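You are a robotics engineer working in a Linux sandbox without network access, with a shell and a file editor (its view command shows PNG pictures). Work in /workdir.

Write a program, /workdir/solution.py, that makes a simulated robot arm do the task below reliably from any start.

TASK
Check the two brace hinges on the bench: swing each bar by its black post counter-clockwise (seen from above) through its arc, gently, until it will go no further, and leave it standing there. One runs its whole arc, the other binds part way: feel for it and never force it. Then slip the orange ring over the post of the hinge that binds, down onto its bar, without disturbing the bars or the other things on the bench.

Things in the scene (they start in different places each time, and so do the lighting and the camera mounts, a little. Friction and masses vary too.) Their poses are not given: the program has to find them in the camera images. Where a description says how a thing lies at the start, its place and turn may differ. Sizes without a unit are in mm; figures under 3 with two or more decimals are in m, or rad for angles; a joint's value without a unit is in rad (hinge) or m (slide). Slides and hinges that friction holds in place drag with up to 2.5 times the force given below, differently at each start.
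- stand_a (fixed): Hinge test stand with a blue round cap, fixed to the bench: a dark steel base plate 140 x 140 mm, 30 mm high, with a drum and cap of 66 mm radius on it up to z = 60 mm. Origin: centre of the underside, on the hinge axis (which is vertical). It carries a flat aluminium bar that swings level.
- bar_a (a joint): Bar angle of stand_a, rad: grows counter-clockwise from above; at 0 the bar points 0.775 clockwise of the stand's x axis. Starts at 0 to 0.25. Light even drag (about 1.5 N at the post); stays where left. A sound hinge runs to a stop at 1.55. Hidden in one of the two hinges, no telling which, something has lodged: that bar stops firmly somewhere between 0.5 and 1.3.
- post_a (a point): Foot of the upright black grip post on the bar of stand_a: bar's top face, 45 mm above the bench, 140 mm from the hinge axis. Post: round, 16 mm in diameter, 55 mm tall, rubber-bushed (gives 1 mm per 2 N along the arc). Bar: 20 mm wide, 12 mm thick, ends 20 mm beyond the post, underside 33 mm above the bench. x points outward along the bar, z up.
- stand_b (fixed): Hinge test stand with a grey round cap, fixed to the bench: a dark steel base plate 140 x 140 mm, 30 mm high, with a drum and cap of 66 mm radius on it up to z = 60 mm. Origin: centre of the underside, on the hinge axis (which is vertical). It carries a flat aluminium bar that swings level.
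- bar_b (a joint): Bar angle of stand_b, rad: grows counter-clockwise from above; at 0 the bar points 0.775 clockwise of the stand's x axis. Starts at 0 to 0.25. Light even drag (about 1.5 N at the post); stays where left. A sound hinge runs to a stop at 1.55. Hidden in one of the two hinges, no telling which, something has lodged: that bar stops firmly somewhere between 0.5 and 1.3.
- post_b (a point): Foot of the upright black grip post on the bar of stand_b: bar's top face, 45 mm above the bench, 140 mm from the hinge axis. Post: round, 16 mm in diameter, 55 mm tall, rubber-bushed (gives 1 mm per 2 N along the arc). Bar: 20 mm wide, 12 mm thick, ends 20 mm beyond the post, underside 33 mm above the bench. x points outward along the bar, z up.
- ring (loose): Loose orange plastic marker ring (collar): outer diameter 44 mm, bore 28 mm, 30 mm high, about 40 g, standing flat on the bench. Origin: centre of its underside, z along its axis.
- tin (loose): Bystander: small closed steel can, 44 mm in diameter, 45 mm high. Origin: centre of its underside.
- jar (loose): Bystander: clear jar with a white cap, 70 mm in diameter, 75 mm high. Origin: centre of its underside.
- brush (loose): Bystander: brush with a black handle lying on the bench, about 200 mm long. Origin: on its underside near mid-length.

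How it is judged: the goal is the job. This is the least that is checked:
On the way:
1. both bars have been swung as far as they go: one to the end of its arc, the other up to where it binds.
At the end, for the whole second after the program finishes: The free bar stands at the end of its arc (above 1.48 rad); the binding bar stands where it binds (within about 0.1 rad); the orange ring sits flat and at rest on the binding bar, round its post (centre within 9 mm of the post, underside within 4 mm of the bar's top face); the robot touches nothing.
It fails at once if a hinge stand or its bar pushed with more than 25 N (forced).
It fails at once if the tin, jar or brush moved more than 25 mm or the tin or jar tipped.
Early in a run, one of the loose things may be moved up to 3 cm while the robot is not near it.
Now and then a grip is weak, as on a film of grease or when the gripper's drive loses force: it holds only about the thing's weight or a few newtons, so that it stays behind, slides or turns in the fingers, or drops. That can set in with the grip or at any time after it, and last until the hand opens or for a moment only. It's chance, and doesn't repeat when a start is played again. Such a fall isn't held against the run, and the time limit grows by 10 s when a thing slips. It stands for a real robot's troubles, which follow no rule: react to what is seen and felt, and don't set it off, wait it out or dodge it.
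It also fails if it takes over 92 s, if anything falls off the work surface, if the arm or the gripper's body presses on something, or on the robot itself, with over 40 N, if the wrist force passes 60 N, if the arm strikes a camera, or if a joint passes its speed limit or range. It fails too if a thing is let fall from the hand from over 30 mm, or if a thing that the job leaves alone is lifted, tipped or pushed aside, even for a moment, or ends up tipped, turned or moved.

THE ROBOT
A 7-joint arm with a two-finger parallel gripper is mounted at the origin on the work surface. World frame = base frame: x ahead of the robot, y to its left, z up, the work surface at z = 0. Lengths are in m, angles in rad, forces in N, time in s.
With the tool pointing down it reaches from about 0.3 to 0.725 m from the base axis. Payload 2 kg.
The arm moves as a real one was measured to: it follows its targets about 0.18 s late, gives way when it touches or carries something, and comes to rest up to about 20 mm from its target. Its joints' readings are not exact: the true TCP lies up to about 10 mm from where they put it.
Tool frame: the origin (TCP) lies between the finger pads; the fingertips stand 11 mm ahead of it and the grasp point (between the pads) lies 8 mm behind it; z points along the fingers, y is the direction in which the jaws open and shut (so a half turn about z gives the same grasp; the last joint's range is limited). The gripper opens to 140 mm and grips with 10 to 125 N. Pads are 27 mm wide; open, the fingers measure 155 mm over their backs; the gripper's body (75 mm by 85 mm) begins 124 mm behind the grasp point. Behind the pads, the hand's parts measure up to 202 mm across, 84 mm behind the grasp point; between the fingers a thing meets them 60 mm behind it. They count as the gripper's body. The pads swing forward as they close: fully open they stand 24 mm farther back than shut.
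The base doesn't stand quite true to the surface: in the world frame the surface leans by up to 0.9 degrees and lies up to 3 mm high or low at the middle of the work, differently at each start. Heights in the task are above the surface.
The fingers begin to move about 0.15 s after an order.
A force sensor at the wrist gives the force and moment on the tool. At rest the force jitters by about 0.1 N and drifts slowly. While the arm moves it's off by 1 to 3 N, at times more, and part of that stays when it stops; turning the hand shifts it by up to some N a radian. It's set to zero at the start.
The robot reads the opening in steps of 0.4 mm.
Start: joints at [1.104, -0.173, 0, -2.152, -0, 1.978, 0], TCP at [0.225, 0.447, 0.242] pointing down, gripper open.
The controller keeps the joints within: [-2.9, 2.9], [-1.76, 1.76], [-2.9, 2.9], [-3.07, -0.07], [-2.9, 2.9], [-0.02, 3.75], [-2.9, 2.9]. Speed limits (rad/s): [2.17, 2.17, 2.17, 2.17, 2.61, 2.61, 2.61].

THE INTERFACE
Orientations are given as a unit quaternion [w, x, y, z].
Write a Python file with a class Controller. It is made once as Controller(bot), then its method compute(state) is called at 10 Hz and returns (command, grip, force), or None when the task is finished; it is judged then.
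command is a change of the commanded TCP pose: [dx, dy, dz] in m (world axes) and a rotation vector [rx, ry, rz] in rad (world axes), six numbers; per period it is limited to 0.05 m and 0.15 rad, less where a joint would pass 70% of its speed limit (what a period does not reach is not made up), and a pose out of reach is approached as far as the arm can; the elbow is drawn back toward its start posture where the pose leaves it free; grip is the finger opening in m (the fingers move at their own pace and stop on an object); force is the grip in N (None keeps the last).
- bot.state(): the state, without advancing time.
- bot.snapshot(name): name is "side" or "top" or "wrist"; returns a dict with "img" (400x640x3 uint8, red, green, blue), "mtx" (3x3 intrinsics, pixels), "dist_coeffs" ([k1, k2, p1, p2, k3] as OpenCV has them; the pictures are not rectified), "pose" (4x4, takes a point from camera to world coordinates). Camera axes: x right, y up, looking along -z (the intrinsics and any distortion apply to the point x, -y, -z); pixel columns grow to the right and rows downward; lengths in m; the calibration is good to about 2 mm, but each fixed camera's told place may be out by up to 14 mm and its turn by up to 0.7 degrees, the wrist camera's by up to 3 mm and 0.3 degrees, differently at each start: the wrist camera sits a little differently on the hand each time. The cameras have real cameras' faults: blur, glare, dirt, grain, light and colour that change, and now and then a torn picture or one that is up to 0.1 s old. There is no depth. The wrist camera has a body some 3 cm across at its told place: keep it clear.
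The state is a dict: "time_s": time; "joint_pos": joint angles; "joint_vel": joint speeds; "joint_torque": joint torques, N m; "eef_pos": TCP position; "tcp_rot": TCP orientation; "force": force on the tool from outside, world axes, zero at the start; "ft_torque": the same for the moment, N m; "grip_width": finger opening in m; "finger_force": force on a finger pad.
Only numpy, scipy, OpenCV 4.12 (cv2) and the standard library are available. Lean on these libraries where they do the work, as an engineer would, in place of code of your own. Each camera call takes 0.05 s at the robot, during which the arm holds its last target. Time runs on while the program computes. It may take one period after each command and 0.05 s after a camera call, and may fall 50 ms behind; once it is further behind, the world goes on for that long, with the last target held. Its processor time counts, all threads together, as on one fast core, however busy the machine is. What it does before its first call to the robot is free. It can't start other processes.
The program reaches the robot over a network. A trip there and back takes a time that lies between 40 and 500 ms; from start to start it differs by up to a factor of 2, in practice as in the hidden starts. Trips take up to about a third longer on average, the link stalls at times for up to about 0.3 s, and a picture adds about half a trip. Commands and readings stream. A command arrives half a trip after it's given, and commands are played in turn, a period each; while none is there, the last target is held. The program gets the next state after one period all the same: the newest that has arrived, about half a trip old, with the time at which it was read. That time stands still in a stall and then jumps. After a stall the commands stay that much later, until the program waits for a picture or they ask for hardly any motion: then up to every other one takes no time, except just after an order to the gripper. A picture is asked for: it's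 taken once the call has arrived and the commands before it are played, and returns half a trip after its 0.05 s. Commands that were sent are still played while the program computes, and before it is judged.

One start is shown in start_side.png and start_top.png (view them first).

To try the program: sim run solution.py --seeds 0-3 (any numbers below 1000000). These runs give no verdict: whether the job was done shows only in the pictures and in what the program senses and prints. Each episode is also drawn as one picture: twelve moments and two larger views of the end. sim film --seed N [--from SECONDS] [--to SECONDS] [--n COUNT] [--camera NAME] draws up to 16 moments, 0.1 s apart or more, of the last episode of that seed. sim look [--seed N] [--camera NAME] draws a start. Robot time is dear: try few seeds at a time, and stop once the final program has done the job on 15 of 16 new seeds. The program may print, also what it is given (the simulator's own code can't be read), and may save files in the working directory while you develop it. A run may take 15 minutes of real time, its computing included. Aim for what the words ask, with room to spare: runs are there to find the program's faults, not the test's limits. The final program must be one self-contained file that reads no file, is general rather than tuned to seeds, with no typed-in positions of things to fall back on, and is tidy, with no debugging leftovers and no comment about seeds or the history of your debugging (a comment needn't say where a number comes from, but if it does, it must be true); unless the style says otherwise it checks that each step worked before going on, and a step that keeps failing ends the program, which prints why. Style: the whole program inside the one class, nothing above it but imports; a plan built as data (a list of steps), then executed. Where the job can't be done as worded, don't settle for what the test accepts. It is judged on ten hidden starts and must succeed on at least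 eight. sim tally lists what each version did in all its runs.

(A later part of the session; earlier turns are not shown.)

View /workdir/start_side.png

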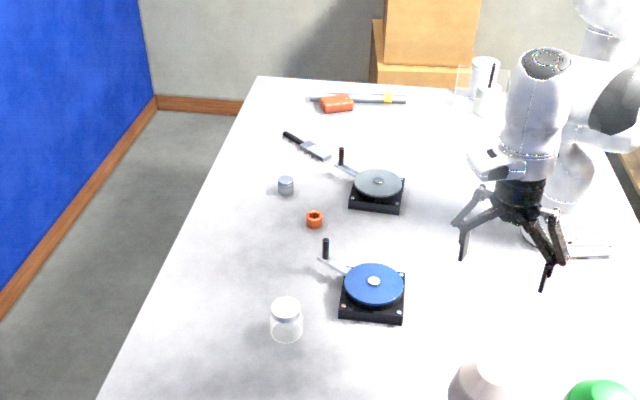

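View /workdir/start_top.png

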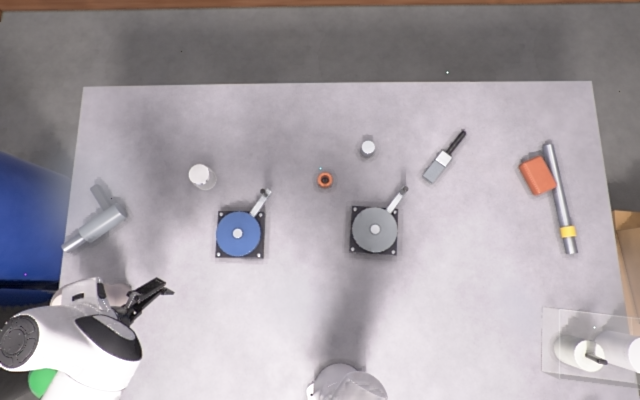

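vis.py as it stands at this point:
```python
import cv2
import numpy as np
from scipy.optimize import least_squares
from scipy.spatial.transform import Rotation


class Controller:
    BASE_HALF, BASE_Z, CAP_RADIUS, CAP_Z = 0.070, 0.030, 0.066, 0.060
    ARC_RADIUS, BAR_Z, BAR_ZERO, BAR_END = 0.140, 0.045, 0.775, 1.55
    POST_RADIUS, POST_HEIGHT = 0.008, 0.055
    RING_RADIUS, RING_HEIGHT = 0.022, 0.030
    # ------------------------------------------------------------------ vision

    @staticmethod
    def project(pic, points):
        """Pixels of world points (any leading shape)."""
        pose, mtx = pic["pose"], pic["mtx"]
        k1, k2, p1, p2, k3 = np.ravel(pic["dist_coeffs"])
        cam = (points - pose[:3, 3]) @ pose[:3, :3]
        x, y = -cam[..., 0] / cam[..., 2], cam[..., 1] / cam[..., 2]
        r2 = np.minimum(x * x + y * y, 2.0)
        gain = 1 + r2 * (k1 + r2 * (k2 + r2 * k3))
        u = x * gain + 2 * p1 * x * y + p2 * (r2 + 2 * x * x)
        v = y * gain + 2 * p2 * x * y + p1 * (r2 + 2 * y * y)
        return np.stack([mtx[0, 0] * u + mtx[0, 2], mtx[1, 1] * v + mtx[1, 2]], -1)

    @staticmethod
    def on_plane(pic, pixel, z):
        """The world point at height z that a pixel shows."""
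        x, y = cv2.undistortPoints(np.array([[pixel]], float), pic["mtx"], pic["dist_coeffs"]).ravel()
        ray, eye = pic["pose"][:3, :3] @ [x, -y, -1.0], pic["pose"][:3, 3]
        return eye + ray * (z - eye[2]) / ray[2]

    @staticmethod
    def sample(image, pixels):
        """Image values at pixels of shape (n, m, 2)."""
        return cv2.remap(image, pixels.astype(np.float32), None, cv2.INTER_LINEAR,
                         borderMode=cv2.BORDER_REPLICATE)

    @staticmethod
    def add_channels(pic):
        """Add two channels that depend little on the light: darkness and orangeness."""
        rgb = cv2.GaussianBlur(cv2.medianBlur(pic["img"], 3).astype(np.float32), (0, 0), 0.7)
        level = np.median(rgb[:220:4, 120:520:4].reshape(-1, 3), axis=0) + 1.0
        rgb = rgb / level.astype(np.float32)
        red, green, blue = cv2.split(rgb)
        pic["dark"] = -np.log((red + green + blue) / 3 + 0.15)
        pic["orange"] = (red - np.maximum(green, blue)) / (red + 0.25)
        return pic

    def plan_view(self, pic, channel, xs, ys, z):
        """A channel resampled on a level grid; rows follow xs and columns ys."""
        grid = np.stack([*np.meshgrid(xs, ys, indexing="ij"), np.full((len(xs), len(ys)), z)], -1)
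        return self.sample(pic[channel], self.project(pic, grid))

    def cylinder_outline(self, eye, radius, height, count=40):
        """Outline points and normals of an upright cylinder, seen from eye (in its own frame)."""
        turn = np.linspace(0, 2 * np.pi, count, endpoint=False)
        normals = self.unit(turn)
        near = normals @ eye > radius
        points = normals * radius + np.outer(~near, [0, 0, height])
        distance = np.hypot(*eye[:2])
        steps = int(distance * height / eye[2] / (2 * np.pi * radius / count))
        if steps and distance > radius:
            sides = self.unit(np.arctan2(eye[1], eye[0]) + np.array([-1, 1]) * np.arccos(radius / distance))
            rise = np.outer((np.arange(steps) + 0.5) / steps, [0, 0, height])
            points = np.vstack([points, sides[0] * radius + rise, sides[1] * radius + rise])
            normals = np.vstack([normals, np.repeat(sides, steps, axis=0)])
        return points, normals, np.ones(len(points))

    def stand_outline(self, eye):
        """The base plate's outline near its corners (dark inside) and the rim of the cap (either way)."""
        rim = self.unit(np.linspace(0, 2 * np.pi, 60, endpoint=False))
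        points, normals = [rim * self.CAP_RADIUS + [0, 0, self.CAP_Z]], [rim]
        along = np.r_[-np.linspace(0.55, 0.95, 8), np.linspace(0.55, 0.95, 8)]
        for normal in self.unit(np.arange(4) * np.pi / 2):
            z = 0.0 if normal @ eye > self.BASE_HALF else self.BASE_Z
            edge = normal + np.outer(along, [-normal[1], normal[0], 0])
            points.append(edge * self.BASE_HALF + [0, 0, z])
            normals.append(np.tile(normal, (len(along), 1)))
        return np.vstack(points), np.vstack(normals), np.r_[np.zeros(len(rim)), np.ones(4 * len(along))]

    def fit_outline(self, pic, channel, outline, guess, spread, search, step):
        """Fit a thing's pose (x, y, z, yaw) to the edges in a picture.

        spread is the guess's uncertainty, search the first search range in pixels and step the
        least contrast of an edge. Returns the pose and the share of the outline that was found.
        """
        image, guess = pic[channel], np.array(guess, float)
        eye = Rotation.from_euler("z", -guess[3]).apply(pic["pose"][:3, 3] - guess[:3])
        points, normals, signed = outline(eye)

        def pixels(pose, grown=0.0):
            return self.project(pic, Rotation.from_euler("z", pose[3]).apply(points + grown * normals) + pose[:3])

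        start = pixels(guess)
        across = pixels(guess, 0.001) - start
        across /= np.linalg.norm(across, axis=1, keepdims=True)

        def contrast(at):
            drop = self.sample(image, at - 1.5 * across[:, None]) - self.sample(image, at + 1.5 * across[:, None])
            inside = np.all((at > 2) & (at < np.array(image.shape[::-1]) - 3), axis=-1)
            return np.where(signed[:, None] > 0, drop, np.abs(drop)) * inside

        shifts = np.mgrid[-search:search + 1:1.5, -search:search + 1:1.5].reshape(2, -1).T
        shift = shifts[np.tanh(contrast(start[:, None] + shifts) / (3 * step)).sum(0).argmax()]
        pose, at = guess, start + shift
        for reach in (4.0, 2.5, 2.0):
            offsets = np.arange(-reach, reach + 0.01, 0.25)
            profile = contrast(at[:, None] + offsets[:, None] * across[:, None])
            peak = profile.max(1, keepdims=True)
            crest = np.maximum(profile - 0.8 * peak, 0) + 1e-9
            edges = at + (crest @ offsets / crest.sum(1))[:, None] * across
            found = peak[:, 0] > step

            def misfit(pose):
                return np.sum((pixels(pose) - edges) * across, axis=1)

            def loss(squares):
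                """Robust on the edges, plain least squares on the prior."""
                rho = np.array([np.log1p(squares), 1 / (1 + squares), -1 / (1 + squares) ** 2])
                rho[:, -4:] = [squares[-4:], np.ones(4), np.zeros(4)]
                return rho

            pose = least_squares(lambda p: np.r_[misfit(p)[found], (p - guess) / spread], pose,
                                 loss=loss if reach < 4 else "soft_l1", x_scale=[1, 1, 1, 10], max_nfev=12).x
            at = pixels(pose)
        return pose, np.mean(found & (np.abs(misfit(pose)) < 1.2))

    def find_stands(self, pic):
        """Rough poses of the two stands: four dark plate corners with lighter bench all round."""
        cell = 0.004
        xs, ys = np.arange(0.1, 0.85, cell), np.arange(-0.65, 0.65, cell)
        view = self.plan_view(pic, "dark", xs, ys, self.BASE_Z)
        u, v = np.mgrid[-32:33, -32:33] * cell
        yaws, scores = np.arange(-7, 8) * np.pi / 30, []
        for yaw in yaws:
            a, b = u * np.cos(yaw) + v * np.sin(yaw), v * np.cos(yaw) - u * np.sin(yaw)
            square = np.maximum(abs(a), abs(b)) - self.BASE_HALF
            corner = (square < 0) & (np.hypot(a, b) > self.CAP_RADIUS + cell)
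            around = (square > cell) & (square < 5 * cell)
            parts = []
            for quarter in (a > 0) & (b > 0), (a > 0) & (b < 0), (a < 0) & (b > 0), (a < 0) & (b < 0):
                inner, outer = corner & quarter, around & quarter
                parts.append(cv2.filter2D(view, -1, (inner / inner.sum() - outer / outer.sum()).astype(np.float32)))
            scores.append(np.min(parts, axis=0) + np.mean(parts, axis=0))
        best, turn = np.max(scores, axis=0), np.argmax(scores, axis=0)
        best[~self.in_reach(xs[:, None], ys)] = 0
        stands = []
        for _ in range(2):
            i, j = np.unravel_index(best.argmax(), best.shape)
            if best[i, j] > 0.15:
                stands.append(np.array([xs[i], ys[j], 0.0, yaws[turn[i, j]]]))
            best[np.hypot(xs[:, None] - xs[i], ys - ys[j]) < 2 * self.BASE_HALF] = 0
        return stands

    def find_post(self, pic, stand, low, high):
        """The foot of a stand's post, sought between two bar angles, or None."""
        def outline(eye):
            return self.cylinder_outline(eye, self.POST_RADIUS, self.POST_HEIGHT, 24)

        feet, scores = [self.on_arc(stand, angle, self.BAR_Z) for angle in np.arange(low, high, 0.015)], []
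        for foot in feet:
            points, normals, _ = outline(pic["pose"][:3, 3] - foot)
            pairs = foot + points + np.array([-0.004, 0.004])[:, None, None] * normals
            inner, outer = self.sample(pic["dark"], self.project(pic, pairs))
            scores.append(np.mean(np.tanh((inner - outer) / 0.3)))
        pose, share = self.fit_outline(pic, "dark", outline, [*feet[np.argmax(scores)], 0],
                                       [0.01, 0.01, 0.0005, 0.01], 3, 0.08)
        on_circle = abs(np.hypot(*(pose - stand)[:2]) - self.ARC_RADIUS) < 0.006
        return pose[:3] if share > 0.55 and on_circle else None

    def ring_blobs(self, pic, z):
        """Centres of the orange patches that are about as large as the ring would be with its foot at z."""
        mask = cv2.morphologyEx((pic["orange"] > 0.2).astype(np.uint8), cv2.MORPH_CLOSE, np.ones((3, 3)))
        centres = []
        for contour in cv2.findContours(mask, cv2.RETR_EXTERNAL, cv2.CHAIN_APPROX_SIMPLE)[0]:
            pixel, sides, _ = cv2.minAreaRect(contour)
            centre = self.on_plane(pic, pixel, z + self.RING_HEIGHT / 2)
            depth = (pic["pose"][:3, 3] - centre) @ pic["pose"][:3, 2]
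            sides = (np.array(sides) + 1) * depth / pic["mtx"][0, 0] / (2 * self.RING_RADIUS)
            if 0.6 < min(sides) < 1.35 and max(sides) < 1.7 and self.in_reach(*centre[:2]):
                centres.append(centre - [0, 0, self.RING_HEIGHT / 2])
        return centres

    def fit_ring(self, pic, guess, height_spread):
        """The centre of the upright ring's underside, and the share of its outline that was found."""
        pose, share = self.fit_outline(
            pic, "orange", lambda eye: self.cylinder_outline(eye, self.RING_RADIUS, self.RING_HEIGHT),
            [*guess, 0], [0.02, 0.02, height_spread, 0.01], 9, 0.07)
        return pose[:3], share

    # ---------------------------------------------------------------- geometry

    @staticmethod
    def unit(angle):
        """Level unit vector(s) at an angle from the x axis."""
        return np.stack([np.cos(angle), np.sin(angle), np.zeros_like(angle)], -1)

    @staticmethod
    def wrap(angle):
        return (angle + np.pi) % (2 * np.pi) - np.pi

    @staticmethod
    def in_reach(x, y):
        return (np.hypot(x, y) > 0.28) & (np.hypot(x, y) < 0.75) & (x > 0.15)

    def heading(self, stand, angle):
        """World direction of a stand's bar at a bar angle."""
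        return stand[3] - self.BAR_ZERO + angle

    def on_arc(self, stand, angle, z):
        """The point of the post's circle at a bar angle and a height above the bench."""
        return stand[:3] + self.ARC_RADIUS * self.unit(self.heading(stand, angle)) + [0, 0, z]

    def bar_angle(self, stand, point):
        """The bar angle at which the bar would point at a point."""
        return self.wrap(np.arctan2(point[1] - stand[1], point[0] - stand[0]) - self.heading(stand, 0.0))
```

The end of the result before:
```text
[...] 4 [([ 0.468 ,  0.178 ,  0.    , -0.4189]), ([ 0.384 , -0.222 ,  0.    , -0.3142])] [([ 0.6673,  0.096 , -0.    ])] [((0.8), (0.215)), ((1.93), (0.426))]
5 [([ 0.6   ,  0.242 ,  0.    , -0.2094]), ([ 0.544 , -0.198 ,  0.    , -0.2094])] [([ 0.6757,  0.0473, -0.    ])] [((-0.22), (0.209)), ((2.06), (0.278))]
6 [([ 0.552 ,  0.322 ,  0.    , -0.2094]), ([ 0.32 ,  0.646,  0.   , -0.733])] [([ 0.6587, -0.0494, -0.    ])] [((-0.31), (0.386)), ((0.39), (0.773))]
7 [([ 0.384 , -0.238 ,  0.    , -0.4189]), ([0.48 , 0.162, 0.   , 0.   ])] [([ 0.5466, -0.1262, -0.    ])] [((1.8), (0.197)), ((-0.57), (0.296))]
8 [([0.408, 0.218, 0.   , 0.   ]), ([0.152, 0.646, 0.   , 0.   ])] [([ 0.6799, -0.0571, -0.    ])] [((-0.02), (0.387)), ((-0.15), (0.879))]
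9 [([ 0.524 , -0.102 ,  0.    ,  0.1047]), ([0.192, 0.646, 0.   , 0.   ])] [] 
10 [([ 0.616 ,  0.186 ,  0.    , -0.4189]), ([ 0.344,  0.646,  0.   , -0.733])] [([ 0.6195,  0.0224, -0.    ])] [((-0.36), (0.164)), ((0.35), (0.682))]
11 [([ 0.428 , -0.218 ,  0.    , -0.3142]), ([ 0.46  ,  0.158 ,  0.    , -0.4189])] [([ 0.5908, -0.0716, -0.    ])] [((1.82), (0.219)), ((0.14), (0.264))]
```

```bash
cd /workdir; cat > probe2.py <<'E'
import numpy as np, pickle, time
class Controller:
    def __init__(s,bot): s.bot=bot; s.n=0; s.pics=[]; s.t=[]
    def compute(s,st):
        s.n+=1; s.t.append(round(st['time_s'],3))
        if s.n==1:
            for n in('top','top','side'):
                p=s.bot.snapshot(n); s.t.append(('pic',round(s.bot.state()['time_s'],3))); s.pics.append(p)
        if s.n<5: return np.zeros(6),.14,None
        f='data/t%d.pkl'%(time.time()*1000%1e9); pickle.dump(s.pics,open(f,'wb')); print(f,s.t)
E
sim run probe2.py --seeds 0-13 | grep -E "data/|^seed.*ran" | tee tops.txt
```

```text
seed 0: ran (2.11 s)
    data/t213438437.pkl [0.0, ('pic', 0.1), ('pic', 0.225), ('pic', 0.35), 0.45, 0.55, 0.642, 0.717]
seed 1: ran (2.1 s)
    data/t213437766.pkl [0.0, ('pic', 0.092), ('pic', 0.217), ('pic', 0.35), 0.442, 0.542, 0.642, 0.742]
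seed 2: ran (2.21 s)
    data/t213437794.pkl [0.0, ('pic', 0.208), ('pic', 0.342), ('pic', 0.45), 0.558, 0.65, 0.758, 0.858]
seed 3: ran (2.14 s)
    data/t213437713.pkl [0.0, ('pic', 0.1), ('pic', 0.242), ('pic', 0.375), 0.475, 0.575, 0.675, 0.767]
seed 4: ran (2.15 s)
    data/t213440808.pkl [0.0, ('pic', 0.117), ('pic', 0.242), ('pic', 0.375), 0.458, 0.567, 0.675, 0.775]
seed 5: ran (2.25 s)
    data/t213440933.pkl [0.0, ('pic', 0.092), ('pic', 0.367), ('pic', 0.492), 0.592, 0.692, 0.792, 0.892]
seed 6: ran (2.13 s)
    data/t213440865.pkl [0.0, ('pic', 0.092), ('pic', 0.258), ('pic', 0.375), 0.475, 0.583, 0.675, 0.775]
seed 7: ran (2.09 s)
    data/t213441744.pkl [0.0, ('pic', 0.092), ('pic', 0.225), ('pic', 0.325), 0.433, 0.533, 0.642, 0.742]
seed 8: ran (2.1 s)
    data/t213443992.pkl [0.0, ('pic', 0.1), ('pic', 0.217), ('pic', 0.35), 0.442, 0.55, 0.65, 0.742]
seed 9: ran (2.07 s)
    data/t213443634.pkl [0.0, ('pic', 0.092), ('pic', 0.208), ('pic', 0.325), 0.433, 0.525, 0.633, 0.725]
seed 10: ran (2.16 s)
    data/t213443920.pkl [0.0, ('pic', 0.117), ('pic', 0.258), ('pic', 0.383), 0.492, 0.6, 0.7, 0.8]
seed 11: ran (2.27 s)
    data/t213444838.pkl [0.0, ('pic', 0.117), ('pic', 0.258), ('pic', 0.492), 0.6, 0.675, 0.783, 0.9]
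seed 12: ran (2.13 s)
    data/t213446824.pkl [0.0, ('pic', 0.092), ('pic', 0.233), ('pic', 0.358), 0.458, 0.558, 0.658, 0.758]
seed 13: ran (2.18 s)
    data/t213447168.pkl [0.0, ('pic', 0.108), ('pic', 0.267), ('pic', 0.417), 0.5, 0.617, 0.717, 0.808]
```

```bash
cd /workdir; cat > t2.py <<'E'
import pickle,cv2,numpy as np,time,re,sys,importlib
Controller=importlib.import_module(sys.argv[1]).Controller
np.set_printoptions(precision=3,suppress=True,linewidth=160)
c=Controller.__new__(Controller); ims=[]
for n,f in enumerate(re.findall(r'data/t\d+.pkl',open('tops.txt').read())):
  for p in pickle.load(open(f,'rb'))[:2]:
    c.add_channels(p);S=c.find_stands(p);r=c.ring_blobs(p,0)
    print(n,S,r,[(round(c.bar_angle(s,r[0]),2),round(np.hypot(*(r[0]-s[:3])[:2]),3)) for s in S] if r else '', np.sort(p['orange'][100:260,250:420].ravel())[[-400,-60]])
  im=p['img'][...,::-1].copy()
  for s in S:
    for a in np.arange(0,1.56,.155): cv2.circle(im,tuple(c.project(p,c.on_arc(s,a,.045)).astype(int)),1,(0,255,0),-1)
    cv2.circle(im,tuple(c.project(p,s[:3]+[0,0,.06]).astype(int)),2,(0,0,255),-1)
  for q in r: cv2.circle(im,tuple(c.project(p,q).astype(int)),12,(255,0,0),1)
  ims.append(im[100:330,40:520])
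ims+=[ims[0]*0]*2
cv2.imwrite('m.png',np.vstack([np.hstack(ims[i:i+4]) for i in (0,4,8,12)]))
E
python3 t2.py vis | sed 's/np.float64//g;s/array//g'
```

View /workdir/m.png

```text
0 [([0.188, 0.646, 0.   , 0.   ]), ([ 0.44 , -0.138,  0.   ,  0.   ])] [([ 0.591, -0.075, -0.   ])] [((-0.29), (0.825)), ((1.17), (0.163))] [0.024 0.276]
0 [([0.188, 0.646, 0.   , 0.   ]), ([ 0.44 , -0.138,  0.   ,  0.   ])] [([ 0.591, -0.075, -0.   ])] [((-0.29), (0.825)), ((1.17), (0.163))] [0.028 0.283]
1 [([0.176, 0.646, 0.   , 0.   ]), ([ 0.48 ,  0.298,  0.   , -0.209])] [([ 0.648,  0.054, -0.   ])] [((-0.12), (0.758)), ((0.02), (0.297))] [0.003 0.268]
1 [([0.176, 0.646, 0.   , 0.   ]), ([ 0.48 ,  0.298,  0.   , -0.209])] [([ 0.648,  0.054, -0.   ])] [((-0.12), (0.758)), ((0.02), (0.297))] [0.004 0.252]
2 [([0.188, 0.646, 0.   , 0.   ]), ([ 0.424,  0.19 ,  0.   , -0.314])] [([ 0.591, -0.005, -0.   ])] [((-0.24), (0.766)), ((0.22), (0.257))] [0.016 0.29 ]
2 [([ 0.424,  0.19 ,  0.   , -0.314]), ([0.188, 0.646, 0.   , 0.   ])] [([ 0.591, -0.008, -0.   ])] [((0.22), (0.259)), ((-0.24), (0.768))] [0.012 0.287]
3 [([ 0.456,  0.126,  0.   , -0.209]), ([ 0.456, -0.266,  0.   ,  0.   ])] [([ 0.637,  0.064, -0.   ])] [((0.66), (0.192)), ((1.84), (0.377))] [0.022 0.278]
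3 [([ 0.456,  0.126,  0.   , -0.209]), ([ 0.456, -0.266,  0.   ,  0.   ])] [([ 0.637,  0.064, -0.   ])] [((0.66), (0.192)), ((1.84), (0.377))] [0.023 0.28 ]
4 [([ 0.432,  0.174,  0.   , -0.314]), ([ 0.396, -0.234,  0.   , -0.209])] [([ 0.638,  0.117, -0.   ])] [((0.82), (0.213)), ((1.95), (0.427))] [0.03 0.31]
4 [([ 0.432,  0.174,  0.   , -0.314]), ([ 0.396, -0.234,  0.   , -0.209])] [([ 0.638,  0.117, -0.   ])] [((0.82), (0.213)), ((1.95), (0.427))] [0.03  0.309]
5 [([ 0.588,  0.23 ,  0.   , -0.314]), ([ 0.5  , -0.198,  0.   , -0.209])] [([ 0.646,  0.034, -0.   ])] [((-0.19), (0.204)), ((1.99), (0.274))] [0.008 0.259]
5 [([ 0.588,  0.23 ,  0.   , -0.314]), ([ 0.5  , -0.198,  0.   , -0.209])] [([ 0.647,  0.033, -0.   ])] [((-0.19), (0.205)), ((1.99), (0.274))] [0.006 0.275]
6 [([0.152, 0.63 , 0.   , 0.105]), ([ 0.52 ,  0.302,  0.   , -0.105])] [([ 0.65 , -0.055, -0.   ])] [((-0.27), (0.846)), ((-0.34), (0.379))] [0.012 0.265]
6 [([0.152, 0.63 , 0.   , 0.105]), ([ 0.524,  0.302,  0.   , -0.209])] [([ 0.65 , -0.055, -0.   ])] [((-0.27), (0.846)), ((-0.25), (0.378))] [0.009 0.265]
7 [([0.184, 0.646, 0.   , 0.   ]), ([ 0.412, -0.246,  0.   , -0.209])] [([ 0.554, -0.112, -0.   ])] [((-0.34), (0.844)), ((1.74), (0.195))] [0.009 0.272]
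7 [([0.184, 0.646, 0.   , 0.   ]), ([ 0.412, -0.246,  0.   , -0.209])] [([ 0.556, -0.112, -0.   ])] [((-0.34), (0.844)), ((1.74), (0.197))] [0.01 0.27]
8 [([0.404, 0.202, 0.   , 0.   ]), ([ 0.228,  0.646,  0.   , -0.733])] [([ 0.657, -0.083, -0.   ])] [((-0.07), (0.381)), ((0.47), (0.845))] [0.02 0.3 ]
8 [([0.4  , 0.202, 0.   , 0.   ]), ([ 0.228,  0.646,  0.   , -0.733])] [([ 0.657, -0.083, -0.   ])] [((-0.06), (0.383)), ((0.47), (0.845))] [0.022 0.305]
9 [([ 0.524, -0.102,  0.   ,  0.105]), ([0.544, 0.262, 0.   , 0.209])] []  [0.023 0.157]
9 [([ 0.524, -0.102,  0.   ,  0.105]), ([0.192, 0.646, 0.   , 0.   ])] []  [0.017 0.188]
10 [([0.152, 0.646, 0.   , 0.   ]), ([ 0.564,  0.174,  0.   , -0.314])] [([0.581, 0.013, 0.   ])] [((-0.2), (0.764)), ((-0.38), (0.162))] [0.009 0.291]
10 [([0.152, 0.646, 0.   , 0.   ]), ([ 0.564,  0.174,  0.   , -0.314])] [([0.581, 0.013, 0.   ])] [((-0.2), (0.764)), ((-0.38), (0.162))] [0.01 0.29]
11 [([ 0.424, -0.222,  0.   , -0.209]), ([ 0.42 ,  0.154,  0.   , -0.314])] [([ 0.574, -0.057, -0.   ])] [((1.82), (0.223)), ((0.15), (0.261))] [0.014 0.204]
11 [([ 0.42 ,  0.154,  0.   , -0.314]), ([ 0.428, -0.218,  0.   , -0.209])] []  [0.008 0.091]
12 [([0.184, 0.646, 0.   , 0.   ]), ([ 0.408,  0.19 ,  0.   , -0.314])] [([ 0.569,  0.019, -0.   ])] [((-0.24), (0.736)), ((0.27), (0.235))] [0.008 0.287]
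12 [([0.184, 0.646, 0.   , 0.   ]), ([ 0.408,  0.19 ,  0.   , -0.314])] [([ 0.569,  0.019, -0.   ])] [((-0.24), (0.736)), ((0.27), (0.235))] [0.008 0.277]
13 [([ 0.568,  0.15 ,  0.   , -0.314]), ([ 0.516, -0.146,  0.   , -0.314])] [([ 0.647, -0.053, -0.   ])] [((-0.11), (0.218)), ((1.71), (0.161))] [0.019 0.267]
13 [([ 0.516, -0.146,  0.   , -0.314]), ([ 0.568,  0.15 ,  0.   , -0.314])] [([ 0.649, -0.053, -0.   ])] [((1.7), (0.162)), ((-0.1), (0.218))] [0.022 0.275]
```

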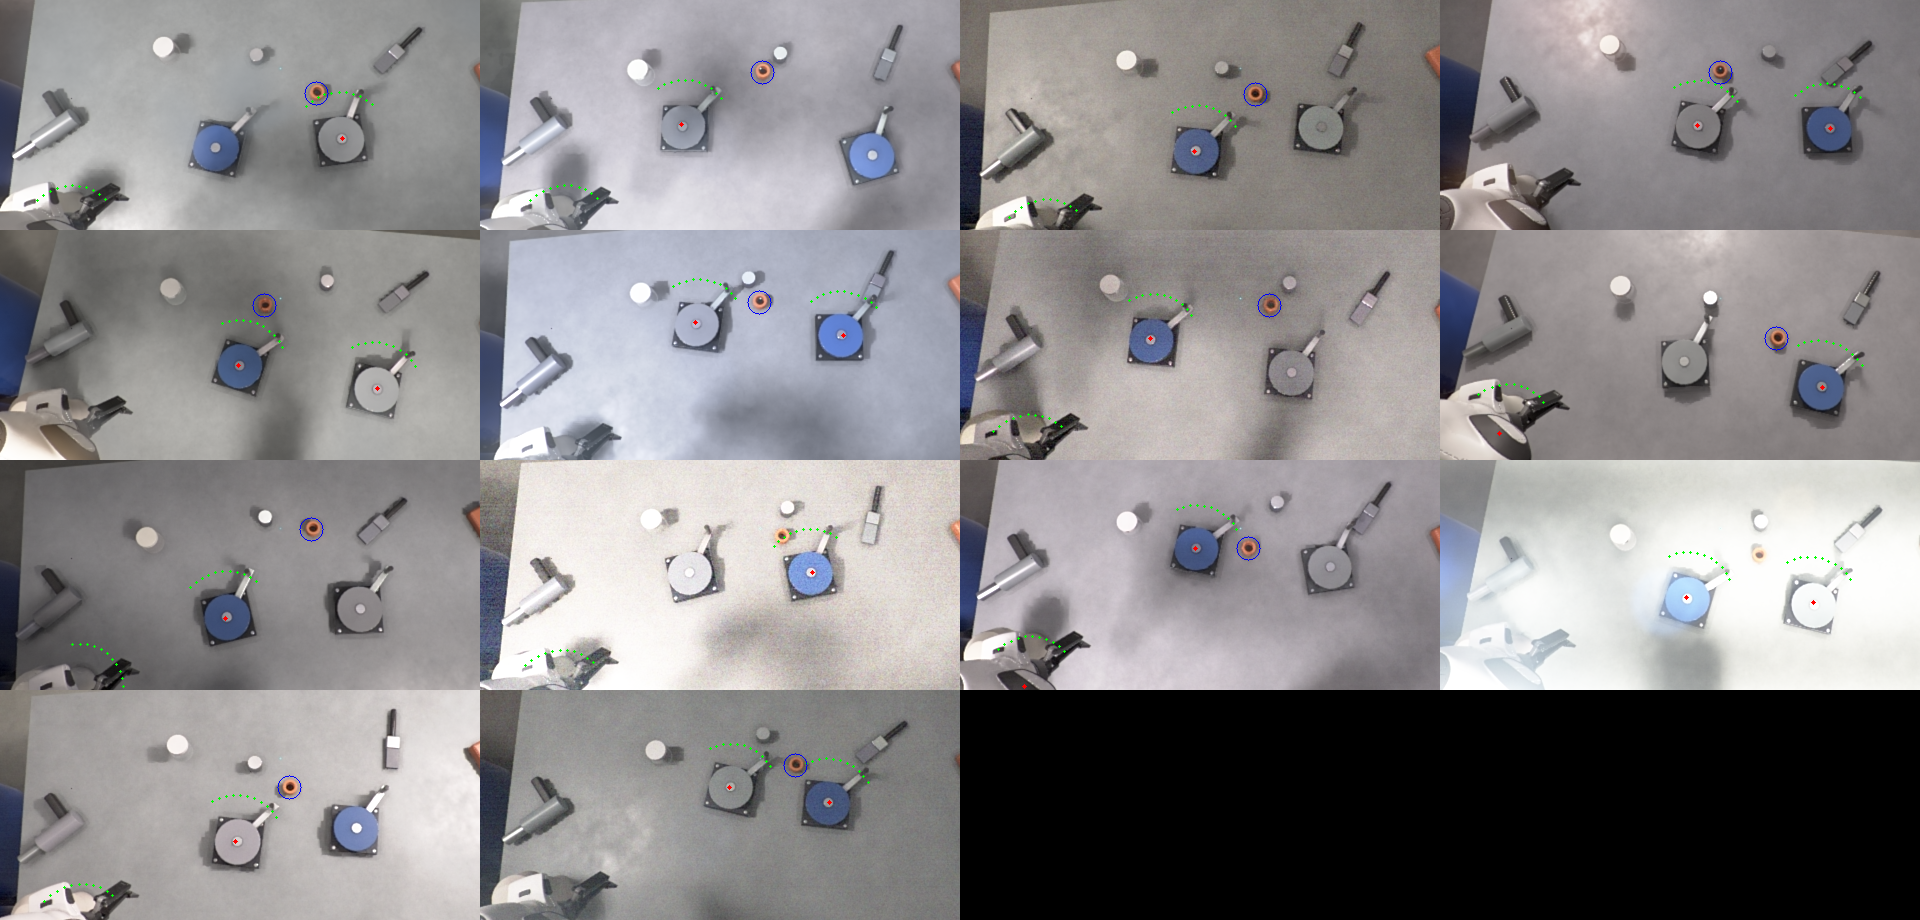

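```bash
cd /workdir; python3 - <<'E'
s=open('vision.txt').read()
s=s.replace('''        pic["dark"] = -np.log((red + green + blue) / 3 + 0.15)
        pic["orange"] = (red - np.maximum(green, blue)) / (red + 0.25)
''','''        pic["dark"] = -np.log((red + green + blue) / 3 + 0.15)
        pic["orange"] = np.maximum(red - blue, 0) / (red + 0.25)
''')
a=s.index('    def find_stands'); b=s.index('    def find_post')
s=s[:a]+'''    def find_stands(self, pic):
        """Poses of the stands in the overhead picture: four dark plate corners with lighter bench round them."""
        cell = 0.005
        xs, ys = np.arange(0.0, 0.9, cell), np.arange(-0.8, 0.8, cell)
        view = self.plan_view(pic, "dark", xs, ys, self.BASE_Z / 2)
        u, v = np.mgrid[-26:27, -26:27] * cell
        yaws, scores = np.arange(-5, 5) * np.pi / 20, []
        for yaw in yaws:
            a, b = u * np.cos(yaw) + v * np.sin(yaw), v * np.cos(yaw) - u * np.sin(yaw)
            square = np.maximum(abs(a), abs(b)) - self.BASE_HALF
            corner = (square < 0) & (np.hypot(a, b) > self.CAP_RADIUS + cell)
            around = (square > cell) & (square < 4 * cell)
            parts = []
            for quarter in (a > 0) & (b > 0), (a > 0) & (b < 0), (a < 0) & (b > 0), (a < 0) & (b < 0):
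                inner, outer = corner & quarter, around & quarter
                parts.append(cv2.filter2D(view, -1, (inner / inner.sum() - outer / outer.sum()).astype(np.float32)))
            scores.append(np.min(parts, axis=0) + np.mean(parts, axis=0))
        best, turn = np.max(scores, axis=0), np.argmax(scores, axis=0)
        best[~self.in_reach(xs[:, None], ys)] = -1
        fits = []
        for _ in range(6):
            i, j = np.unravel_index(best.argmax(), best.shape)
            best[np.hypot(xs[:, None] - xs[i], ys - ys[j]) < 2 * self.BASE_HALF] = -1
            fits.append(self.fit_outline(pic, "dark", self.stand_outline, [xs[i], ys[j], 0, yaws[turn[i, j]]],
                                         [0.02, 0.02, 0.001, 0.3], 3, 0.08))
        fits.sort(key=lambda fit: -fit[1])
        print([round(f[1],2) for f in fits])
        return [pose for pose, share in fits[:2] if share > 0.5]

'''+s[b:]
a=s.index('    def ring_blobs'); b=s.index('    def fit_ring')
s=s[:a]+'''    def ring_blobs(self, pic, z):
        """Places of the orange patches about as large as the ring would be with its foot at z, clearest first."""
        places = []
        for level in (0.35, 0.25, 0.17, 0.11, 0.07):
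            mask = cv2.morphologyEx((pic["orange"] > level).astype(np.uint8), cv2.MORPH_CLOSE, np.ones((3, 3)))
            for contour in cv2.findContours(mask, cv2.RETR_EXTERNAL, cv2.CHAIN_APPROX_SIMPLE)[0]:
                if len(contour) < 8:
                    continue
                pixel, sides, _ = cv2.minAreaRect(contour)
                centre = self.on_plane(pic, pixel, z + self.RING_HEIGHT / 2)
                depth = (pic["pose"][:3, 3] - centre) @ pic["pose"][:3, 2]
                sides = (np.array(sides) + 1) * depth / pic["mtx"][0, 0] / (2 * self.RING_RADIUS)
                if 0.6 < min(sides) < 1.35 and max(sides) < 1.7 and self.in_reach(*centre[:2]):
                    places.append(centre - [0, 0, self.RING_HEIGHT / 2])
        return places

'''+s[b:]
open('vision.txt','w').write(s)
E
cat head0.txt vision.txt > vis.py; sed -i 's/print(n,S,r,/print(n,S,len(r),np.ptp(r,axis=0) if r else 0,r[:1],/' t2.py; time python3 t2.py vis | sed 's/np.float64//g;s/array//g'
```

View /workdir/m.png

```text
[(0.89), (0.77), (0.39), (0.36), (0.19), (0.11)]
0 [([ 0.44 , -0.133,  0.   ,  0.097]), ([ 0.426,  0.23 ,  0.   , -0.288])] 5 [0.002 0.001 0.   ] [([ 0.592, -0.075, -0.   ])] [((1.04), (0.163)), ((-0.01), (0.347))] [0.029 0.409]
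[(0.89), (0.7), (0.39), (0.34), (0.17), (0.11)]
0 [([ 0.44 , -0.133,  0.   ,  0.097]), ([ 0.426,  0.229,  0.   , -0.308])] 5 [0.002 0.002 0.   ] [([ 0.592, -0.076, -0.   ])] [((1.04), (0.163)), ((0.01), (0.348))] [0.031 0.414]
[(0.77), (0.68), (0.35), (0.28), (0.22), (0.17)]
1 [([ 0.369, -0.252, -0.   ,  0.191]), ([ 0.477,  0.297, -0.   , -0.045])] 5 [0.001 0.002 0.   ] [([ 0.648,  0.051, -0.   ])] [((1.41), (0.412)), ((-0.14), (0.299))] [0.003 0.39 ]
[(0.77), (0.68), (0.33), (0.27), (0.21), (0.2)]
1 [([ 0.369, -0.252, -0.   ,  0.188]), ([ 0.477,  0.297, -0.   , -0.045])] 5 [0.002 0.002 0.   ] [([ 0.647,  0.051, -0.   ])] [((1.42), (0.411)), ((-0.14), (0.299))] [0.004 0.373]
[(0.9), (0.79), (0.41), (0.39), (0.27), (0.18)]
2 [([ 0.459, -0.187, -0.   , -0.235]), ([ 0.427,  0.189,  0.   , -0.226])] 5 [0.    0.002 0.   ] [([ 0.591, -0.008, -0.   ])] [((1.95), (0.223)), ((0.13), (0.257))] [0.025 0.432]
[(0.9), (0.79), (0.45), (0.36), (0.27), (0.19)]
2 [([ 0.459, -0.187, -0.   , -0.237]), ([ 0.427,  0.189,  0.   , -0.221])] 5 [0.001 0.    0.   ] [([ 0.591, -0.006, -0.   ])] [((1.96), (0.224)), ((0.13), (0.255))] [0.019 0.433]
[(0.85), (0.85), (0.41), (0.19), (0.19), (0.17)]
3 [([ 0.457,  0.125,  0.   , -0.164]), ([ 0.458, -0.263,  0.   ,  0.049])] 6 [0.411 0.545 0.   ] [([ 0.639,  0.062, -0.   ])] [((0.61), (0.193)), ((1.79), (0.372))] [0.028 0.398]
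[(0.85), (0.85), (0.35), (0.23), (0.18), (0.17)]
3 [([ 0.459, -0.263,  0.   ,  0.049]), ([ 0.457,  0.125,  0.   , -0.164])] 7 [0.417 0.613 0.   ] [([ 0.639,  0.062, -0.   ])] [((1.79), (0.372)), ((0.61), (0.193))] [0.03  0.399]
[(0.85), (0.83), (0.34), (0.32), (0.27), (0.25)]
4 [([ 0.396, -0.232, -0.   , -0.173]), ([ 0.434,  0.173, -0.   , -0.225])] 5 [0.001 0.002 0.   ] [([ 0.637,  0.116, -0.   ])] [((1.91), (0.423)), ((0.73), (0.212))] [0.03  0.416]
[(0.85), (0.83), (0.37), (0.32), (0.27), (0.26)]
4 [([ 0.396, -0.232, -0.   , -0.173]), ([ 0.434,  0.173, -0.   , -0.225])] 6 [0.364 0.536 0.   ] [([ 0.637,  0.116, -0.   ])] [((1.91), (0.423)), ((0.73), (0.212))] [0.031 0.418]
[(0.85), (0.77), (0.29), (0.29), (0.23), (0.19)]
5 [([ 0.505, -0.191, -0.   , -0.115]), ([ 0.585,  0.229,  0.   , -0.234])] 5 [0.001 0.002 0.   ] [([ 0.646,  0.034, -0.   ])] [((1.9), (0.266)), ((-0.26), (0.204))] [0.033 0.375]
[(0.85), (0.78), (0.37), (0.3), (0.23), (0.19)]
5 [([ 0.505, -0.191, -0.   , -0.115]), ([ 0.585,  0.229,  0.   , -0.234])] 5 [0.    0.002 0.   ] [([ 0.646,  0.032, -0.   ])] [((1.9), (0.264)), ((-0.26), (0.205))] [0.025 0.387]
[(0.88), (0.84), (0.37), (0.3), (0.27), (0.13)]
6 [([ 0.438, -0.115, -0.   , -0.084]), ([ 0.521,  0.301, -0.   , -0.065])] 5 [0.001 0.002 0.   ] [([ 0.649, -0.055, -0.   ])] [((1.13), (0.22)), ((-0.39), (0.379))] [0.017 0.381]
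[(0.9), (0.83), (0.35), (0.29), (0.28), (0.11)]
6 [([ 0.438, -0.115, -0.   , -0.087]), ([ 0.521,  0.301, -0.   , -0.063])] 7 [0.423 0.7   0.   ] [([ 0.649, -0.055, -0.   ])] [((1.13), (0.219)), ((-0.39), (0.379))] [0.015 0.362]
[(0.84), (0.78), (0.37), (0.23), (0.21), (0.18)]
7 [([ 0.416, -0.242, -0.   , -0.128]), ([ 0.446,  0.157, -0.   ,  0.14 ])] 5 [0.001 0.002 0.   ] [([ 0.555, -0.113, -0.   ])] [((1.65), (0.19)), ((-0.55), (0.291))] [0.013 0.421]
[(0.84), (0.78), (0.36), (0.23), (0.22), (0.15)]
7 [([ 0.416, -0.242, -0.   , -0.128]), ([ 0.446,  0.157, -0.   ,  0.141])] 5 [0.001 0.002 0.   ] [([ 0.555, -0.113, -0.   ])] [((1.65), (0.19)), ((-0.55), (0.291))] [0.013 0.417]
[(0.83), (0.64), (0.39), (0.34), (0.23), (0.2)]
8 [([ 0.404,  0.199, -0.   ,  0.129]), ([ 0.39 , -0.187,  0.   , -0.349])] 5 [0.002 0.    0.   ] [([ 0.657, -0.084, -0.   ])] [((-0.2), (0.38)), ((1.49), (0.286))] [0.032 0.453]
[(0.83), (0.62), (0.38), (0.34), (0.24), (0.2)]
8 [([ 0.404,  0.199, -0.   ,  0.129]), ([ 0.39 , -0.187,  0.   , -0.344])] 5 [0.425 0.7   0.   ] [([ 0.657, -0.084, -0.   ])] [((-0.2), (0.38)), ((1.49), (0.286))] [0.049 0.465]
[(0.9), (0.77), (0.25), (0.25), (0.23), (0.2)]
9 [([ 0.526, -0.097, -0.   ,  0.126]), ([ 0.543,  0.264, -0.   ,  0.206])] 4 [0.003 0.002 0.   ] [([ 0.653, -0.024, -0.   ])] [((1.17), (0.147)), ((-0.64), (0.308))] [0.037 0.295]
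[(0.9), (0.77), (0.32), (0.31), (0.26), (0.22)]
9 [([ 0.527, -0.097, -0.   ,  0.129]), ([ 0.543,  0.264, -0.   ,  0.2  ])] 4 [0.002 0.002 0.   ] [([ 0.655, -0.022, -0.   ])] [((1.18), (0.149)), ((-0.62), (0.308))] [0.033 0.315]
[(0.91), (0.74), (0.4), (0.26), (0.23), (0.23)]
10 [([ 0.519, -0.229, -0.   ,  0.159]), ([ 0.568,  0.173, -0.   , -0.189])] 5 [0.002 0.002 0.   ] [([ 0.581,  0.014, -0.   ])] [((1.94), (0.251)), ((-0.52), (0.16))] [0.013 0.412]
[(0.91), (0.75), (0.37), (0.28), (0.26), (0.24)]
10 [([ 0.519, -0.229, -0.   ,  0.159]), ([ 0.568,  0.173, -0.   , -0.189])] 5 [0.002 0.001 0.   ] [([ 0.581,  0.014, -0.   ])] [((1.94), (0.251)), ((-0.52), (0.16))] [0.012 0.407]
[(0.82), (0.74), (0.23), (0.21), (0.16), (0.13)]
11 [([ 0.418,  0.153,  0.   , -0.23 ]), ([ 0.422, -0.219,  0.   , -0.191])] 3 [0.002 0.002 0.   ] [([ 0.574, -0.057, -0.   ])] [((0.07), (0.262)), ((1.78), (0.222))] [0.097 0.331]
[(0.8), (0.77), (0.3), (0.23), (0.15), (0.11)]
11 [([ 0.418,  0.154, -0.   , -0.234]), ([ 0.422, -0.219,  0.   , -0.187])] 3 [0.002 0.002 0.   ] [([ 0.574, -0.055, -0.   ])] [((0.08), (0.261)), ((1.78), (0.223))] [0.066 0.202]
[(0.89), (0.69), (0.35), (0.34), (0.23), (0.15)]
12 [([ 0.41 ,  0.185, -0.   , -0.206]), ([ 0.42 , -0.161,  0.   , -0.176])] 6 [0.294 0.63  0.   ] [([ 0.568,  0.02 , -0.   ])] [((0.18), (0.228)), ((1.84), (0.234))] [0.011 0.418]
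[(0.9), (0.68), (0.34), (0.33), (0.24), (0.16)]
12 [([ 0.41 ,  0.185, -0.   , -0.206]), ([ 0.42 , -0.161,  0.   , -0.176])] 5 [0.002 0.002 0.   ] [([ 0.568,  0.019, -0.   ])] [((0.17), (0.229)), ((1.83), (0.233))] [0.01 0.4 ]
[(0.82), (0.75), (0.32), (0.22), (0.2), (0.15)]
13 [([ 0.518, -0.141,  0.   , -0.122]), ([ 0.569,  0.149,  0.   , -0.253])] 4 [0.002 0.002 0.   ] [([ 0.647, -0.054, -0.   ])] [((1.49), (0.155)), ((-0.17), (0.218))] [0.029 0.386]
[(0.81), (0.76), (0.35), (0.27), (0.22), (0.13)]
13 [([ 0.518, -0.141,  0.   , -0.121]), ([ 0.569,  0.149,  0.   , -0.25 ])] 4 [0.001 0.002 0.   ] [([ 0.649, -0.054, -0.   ])] [((1.48), (0.157)), ((-0.17), (0.218))] [0.035 0.402]

real	0m6.034s
user	0m6.361s
sys	0m0.208s
```

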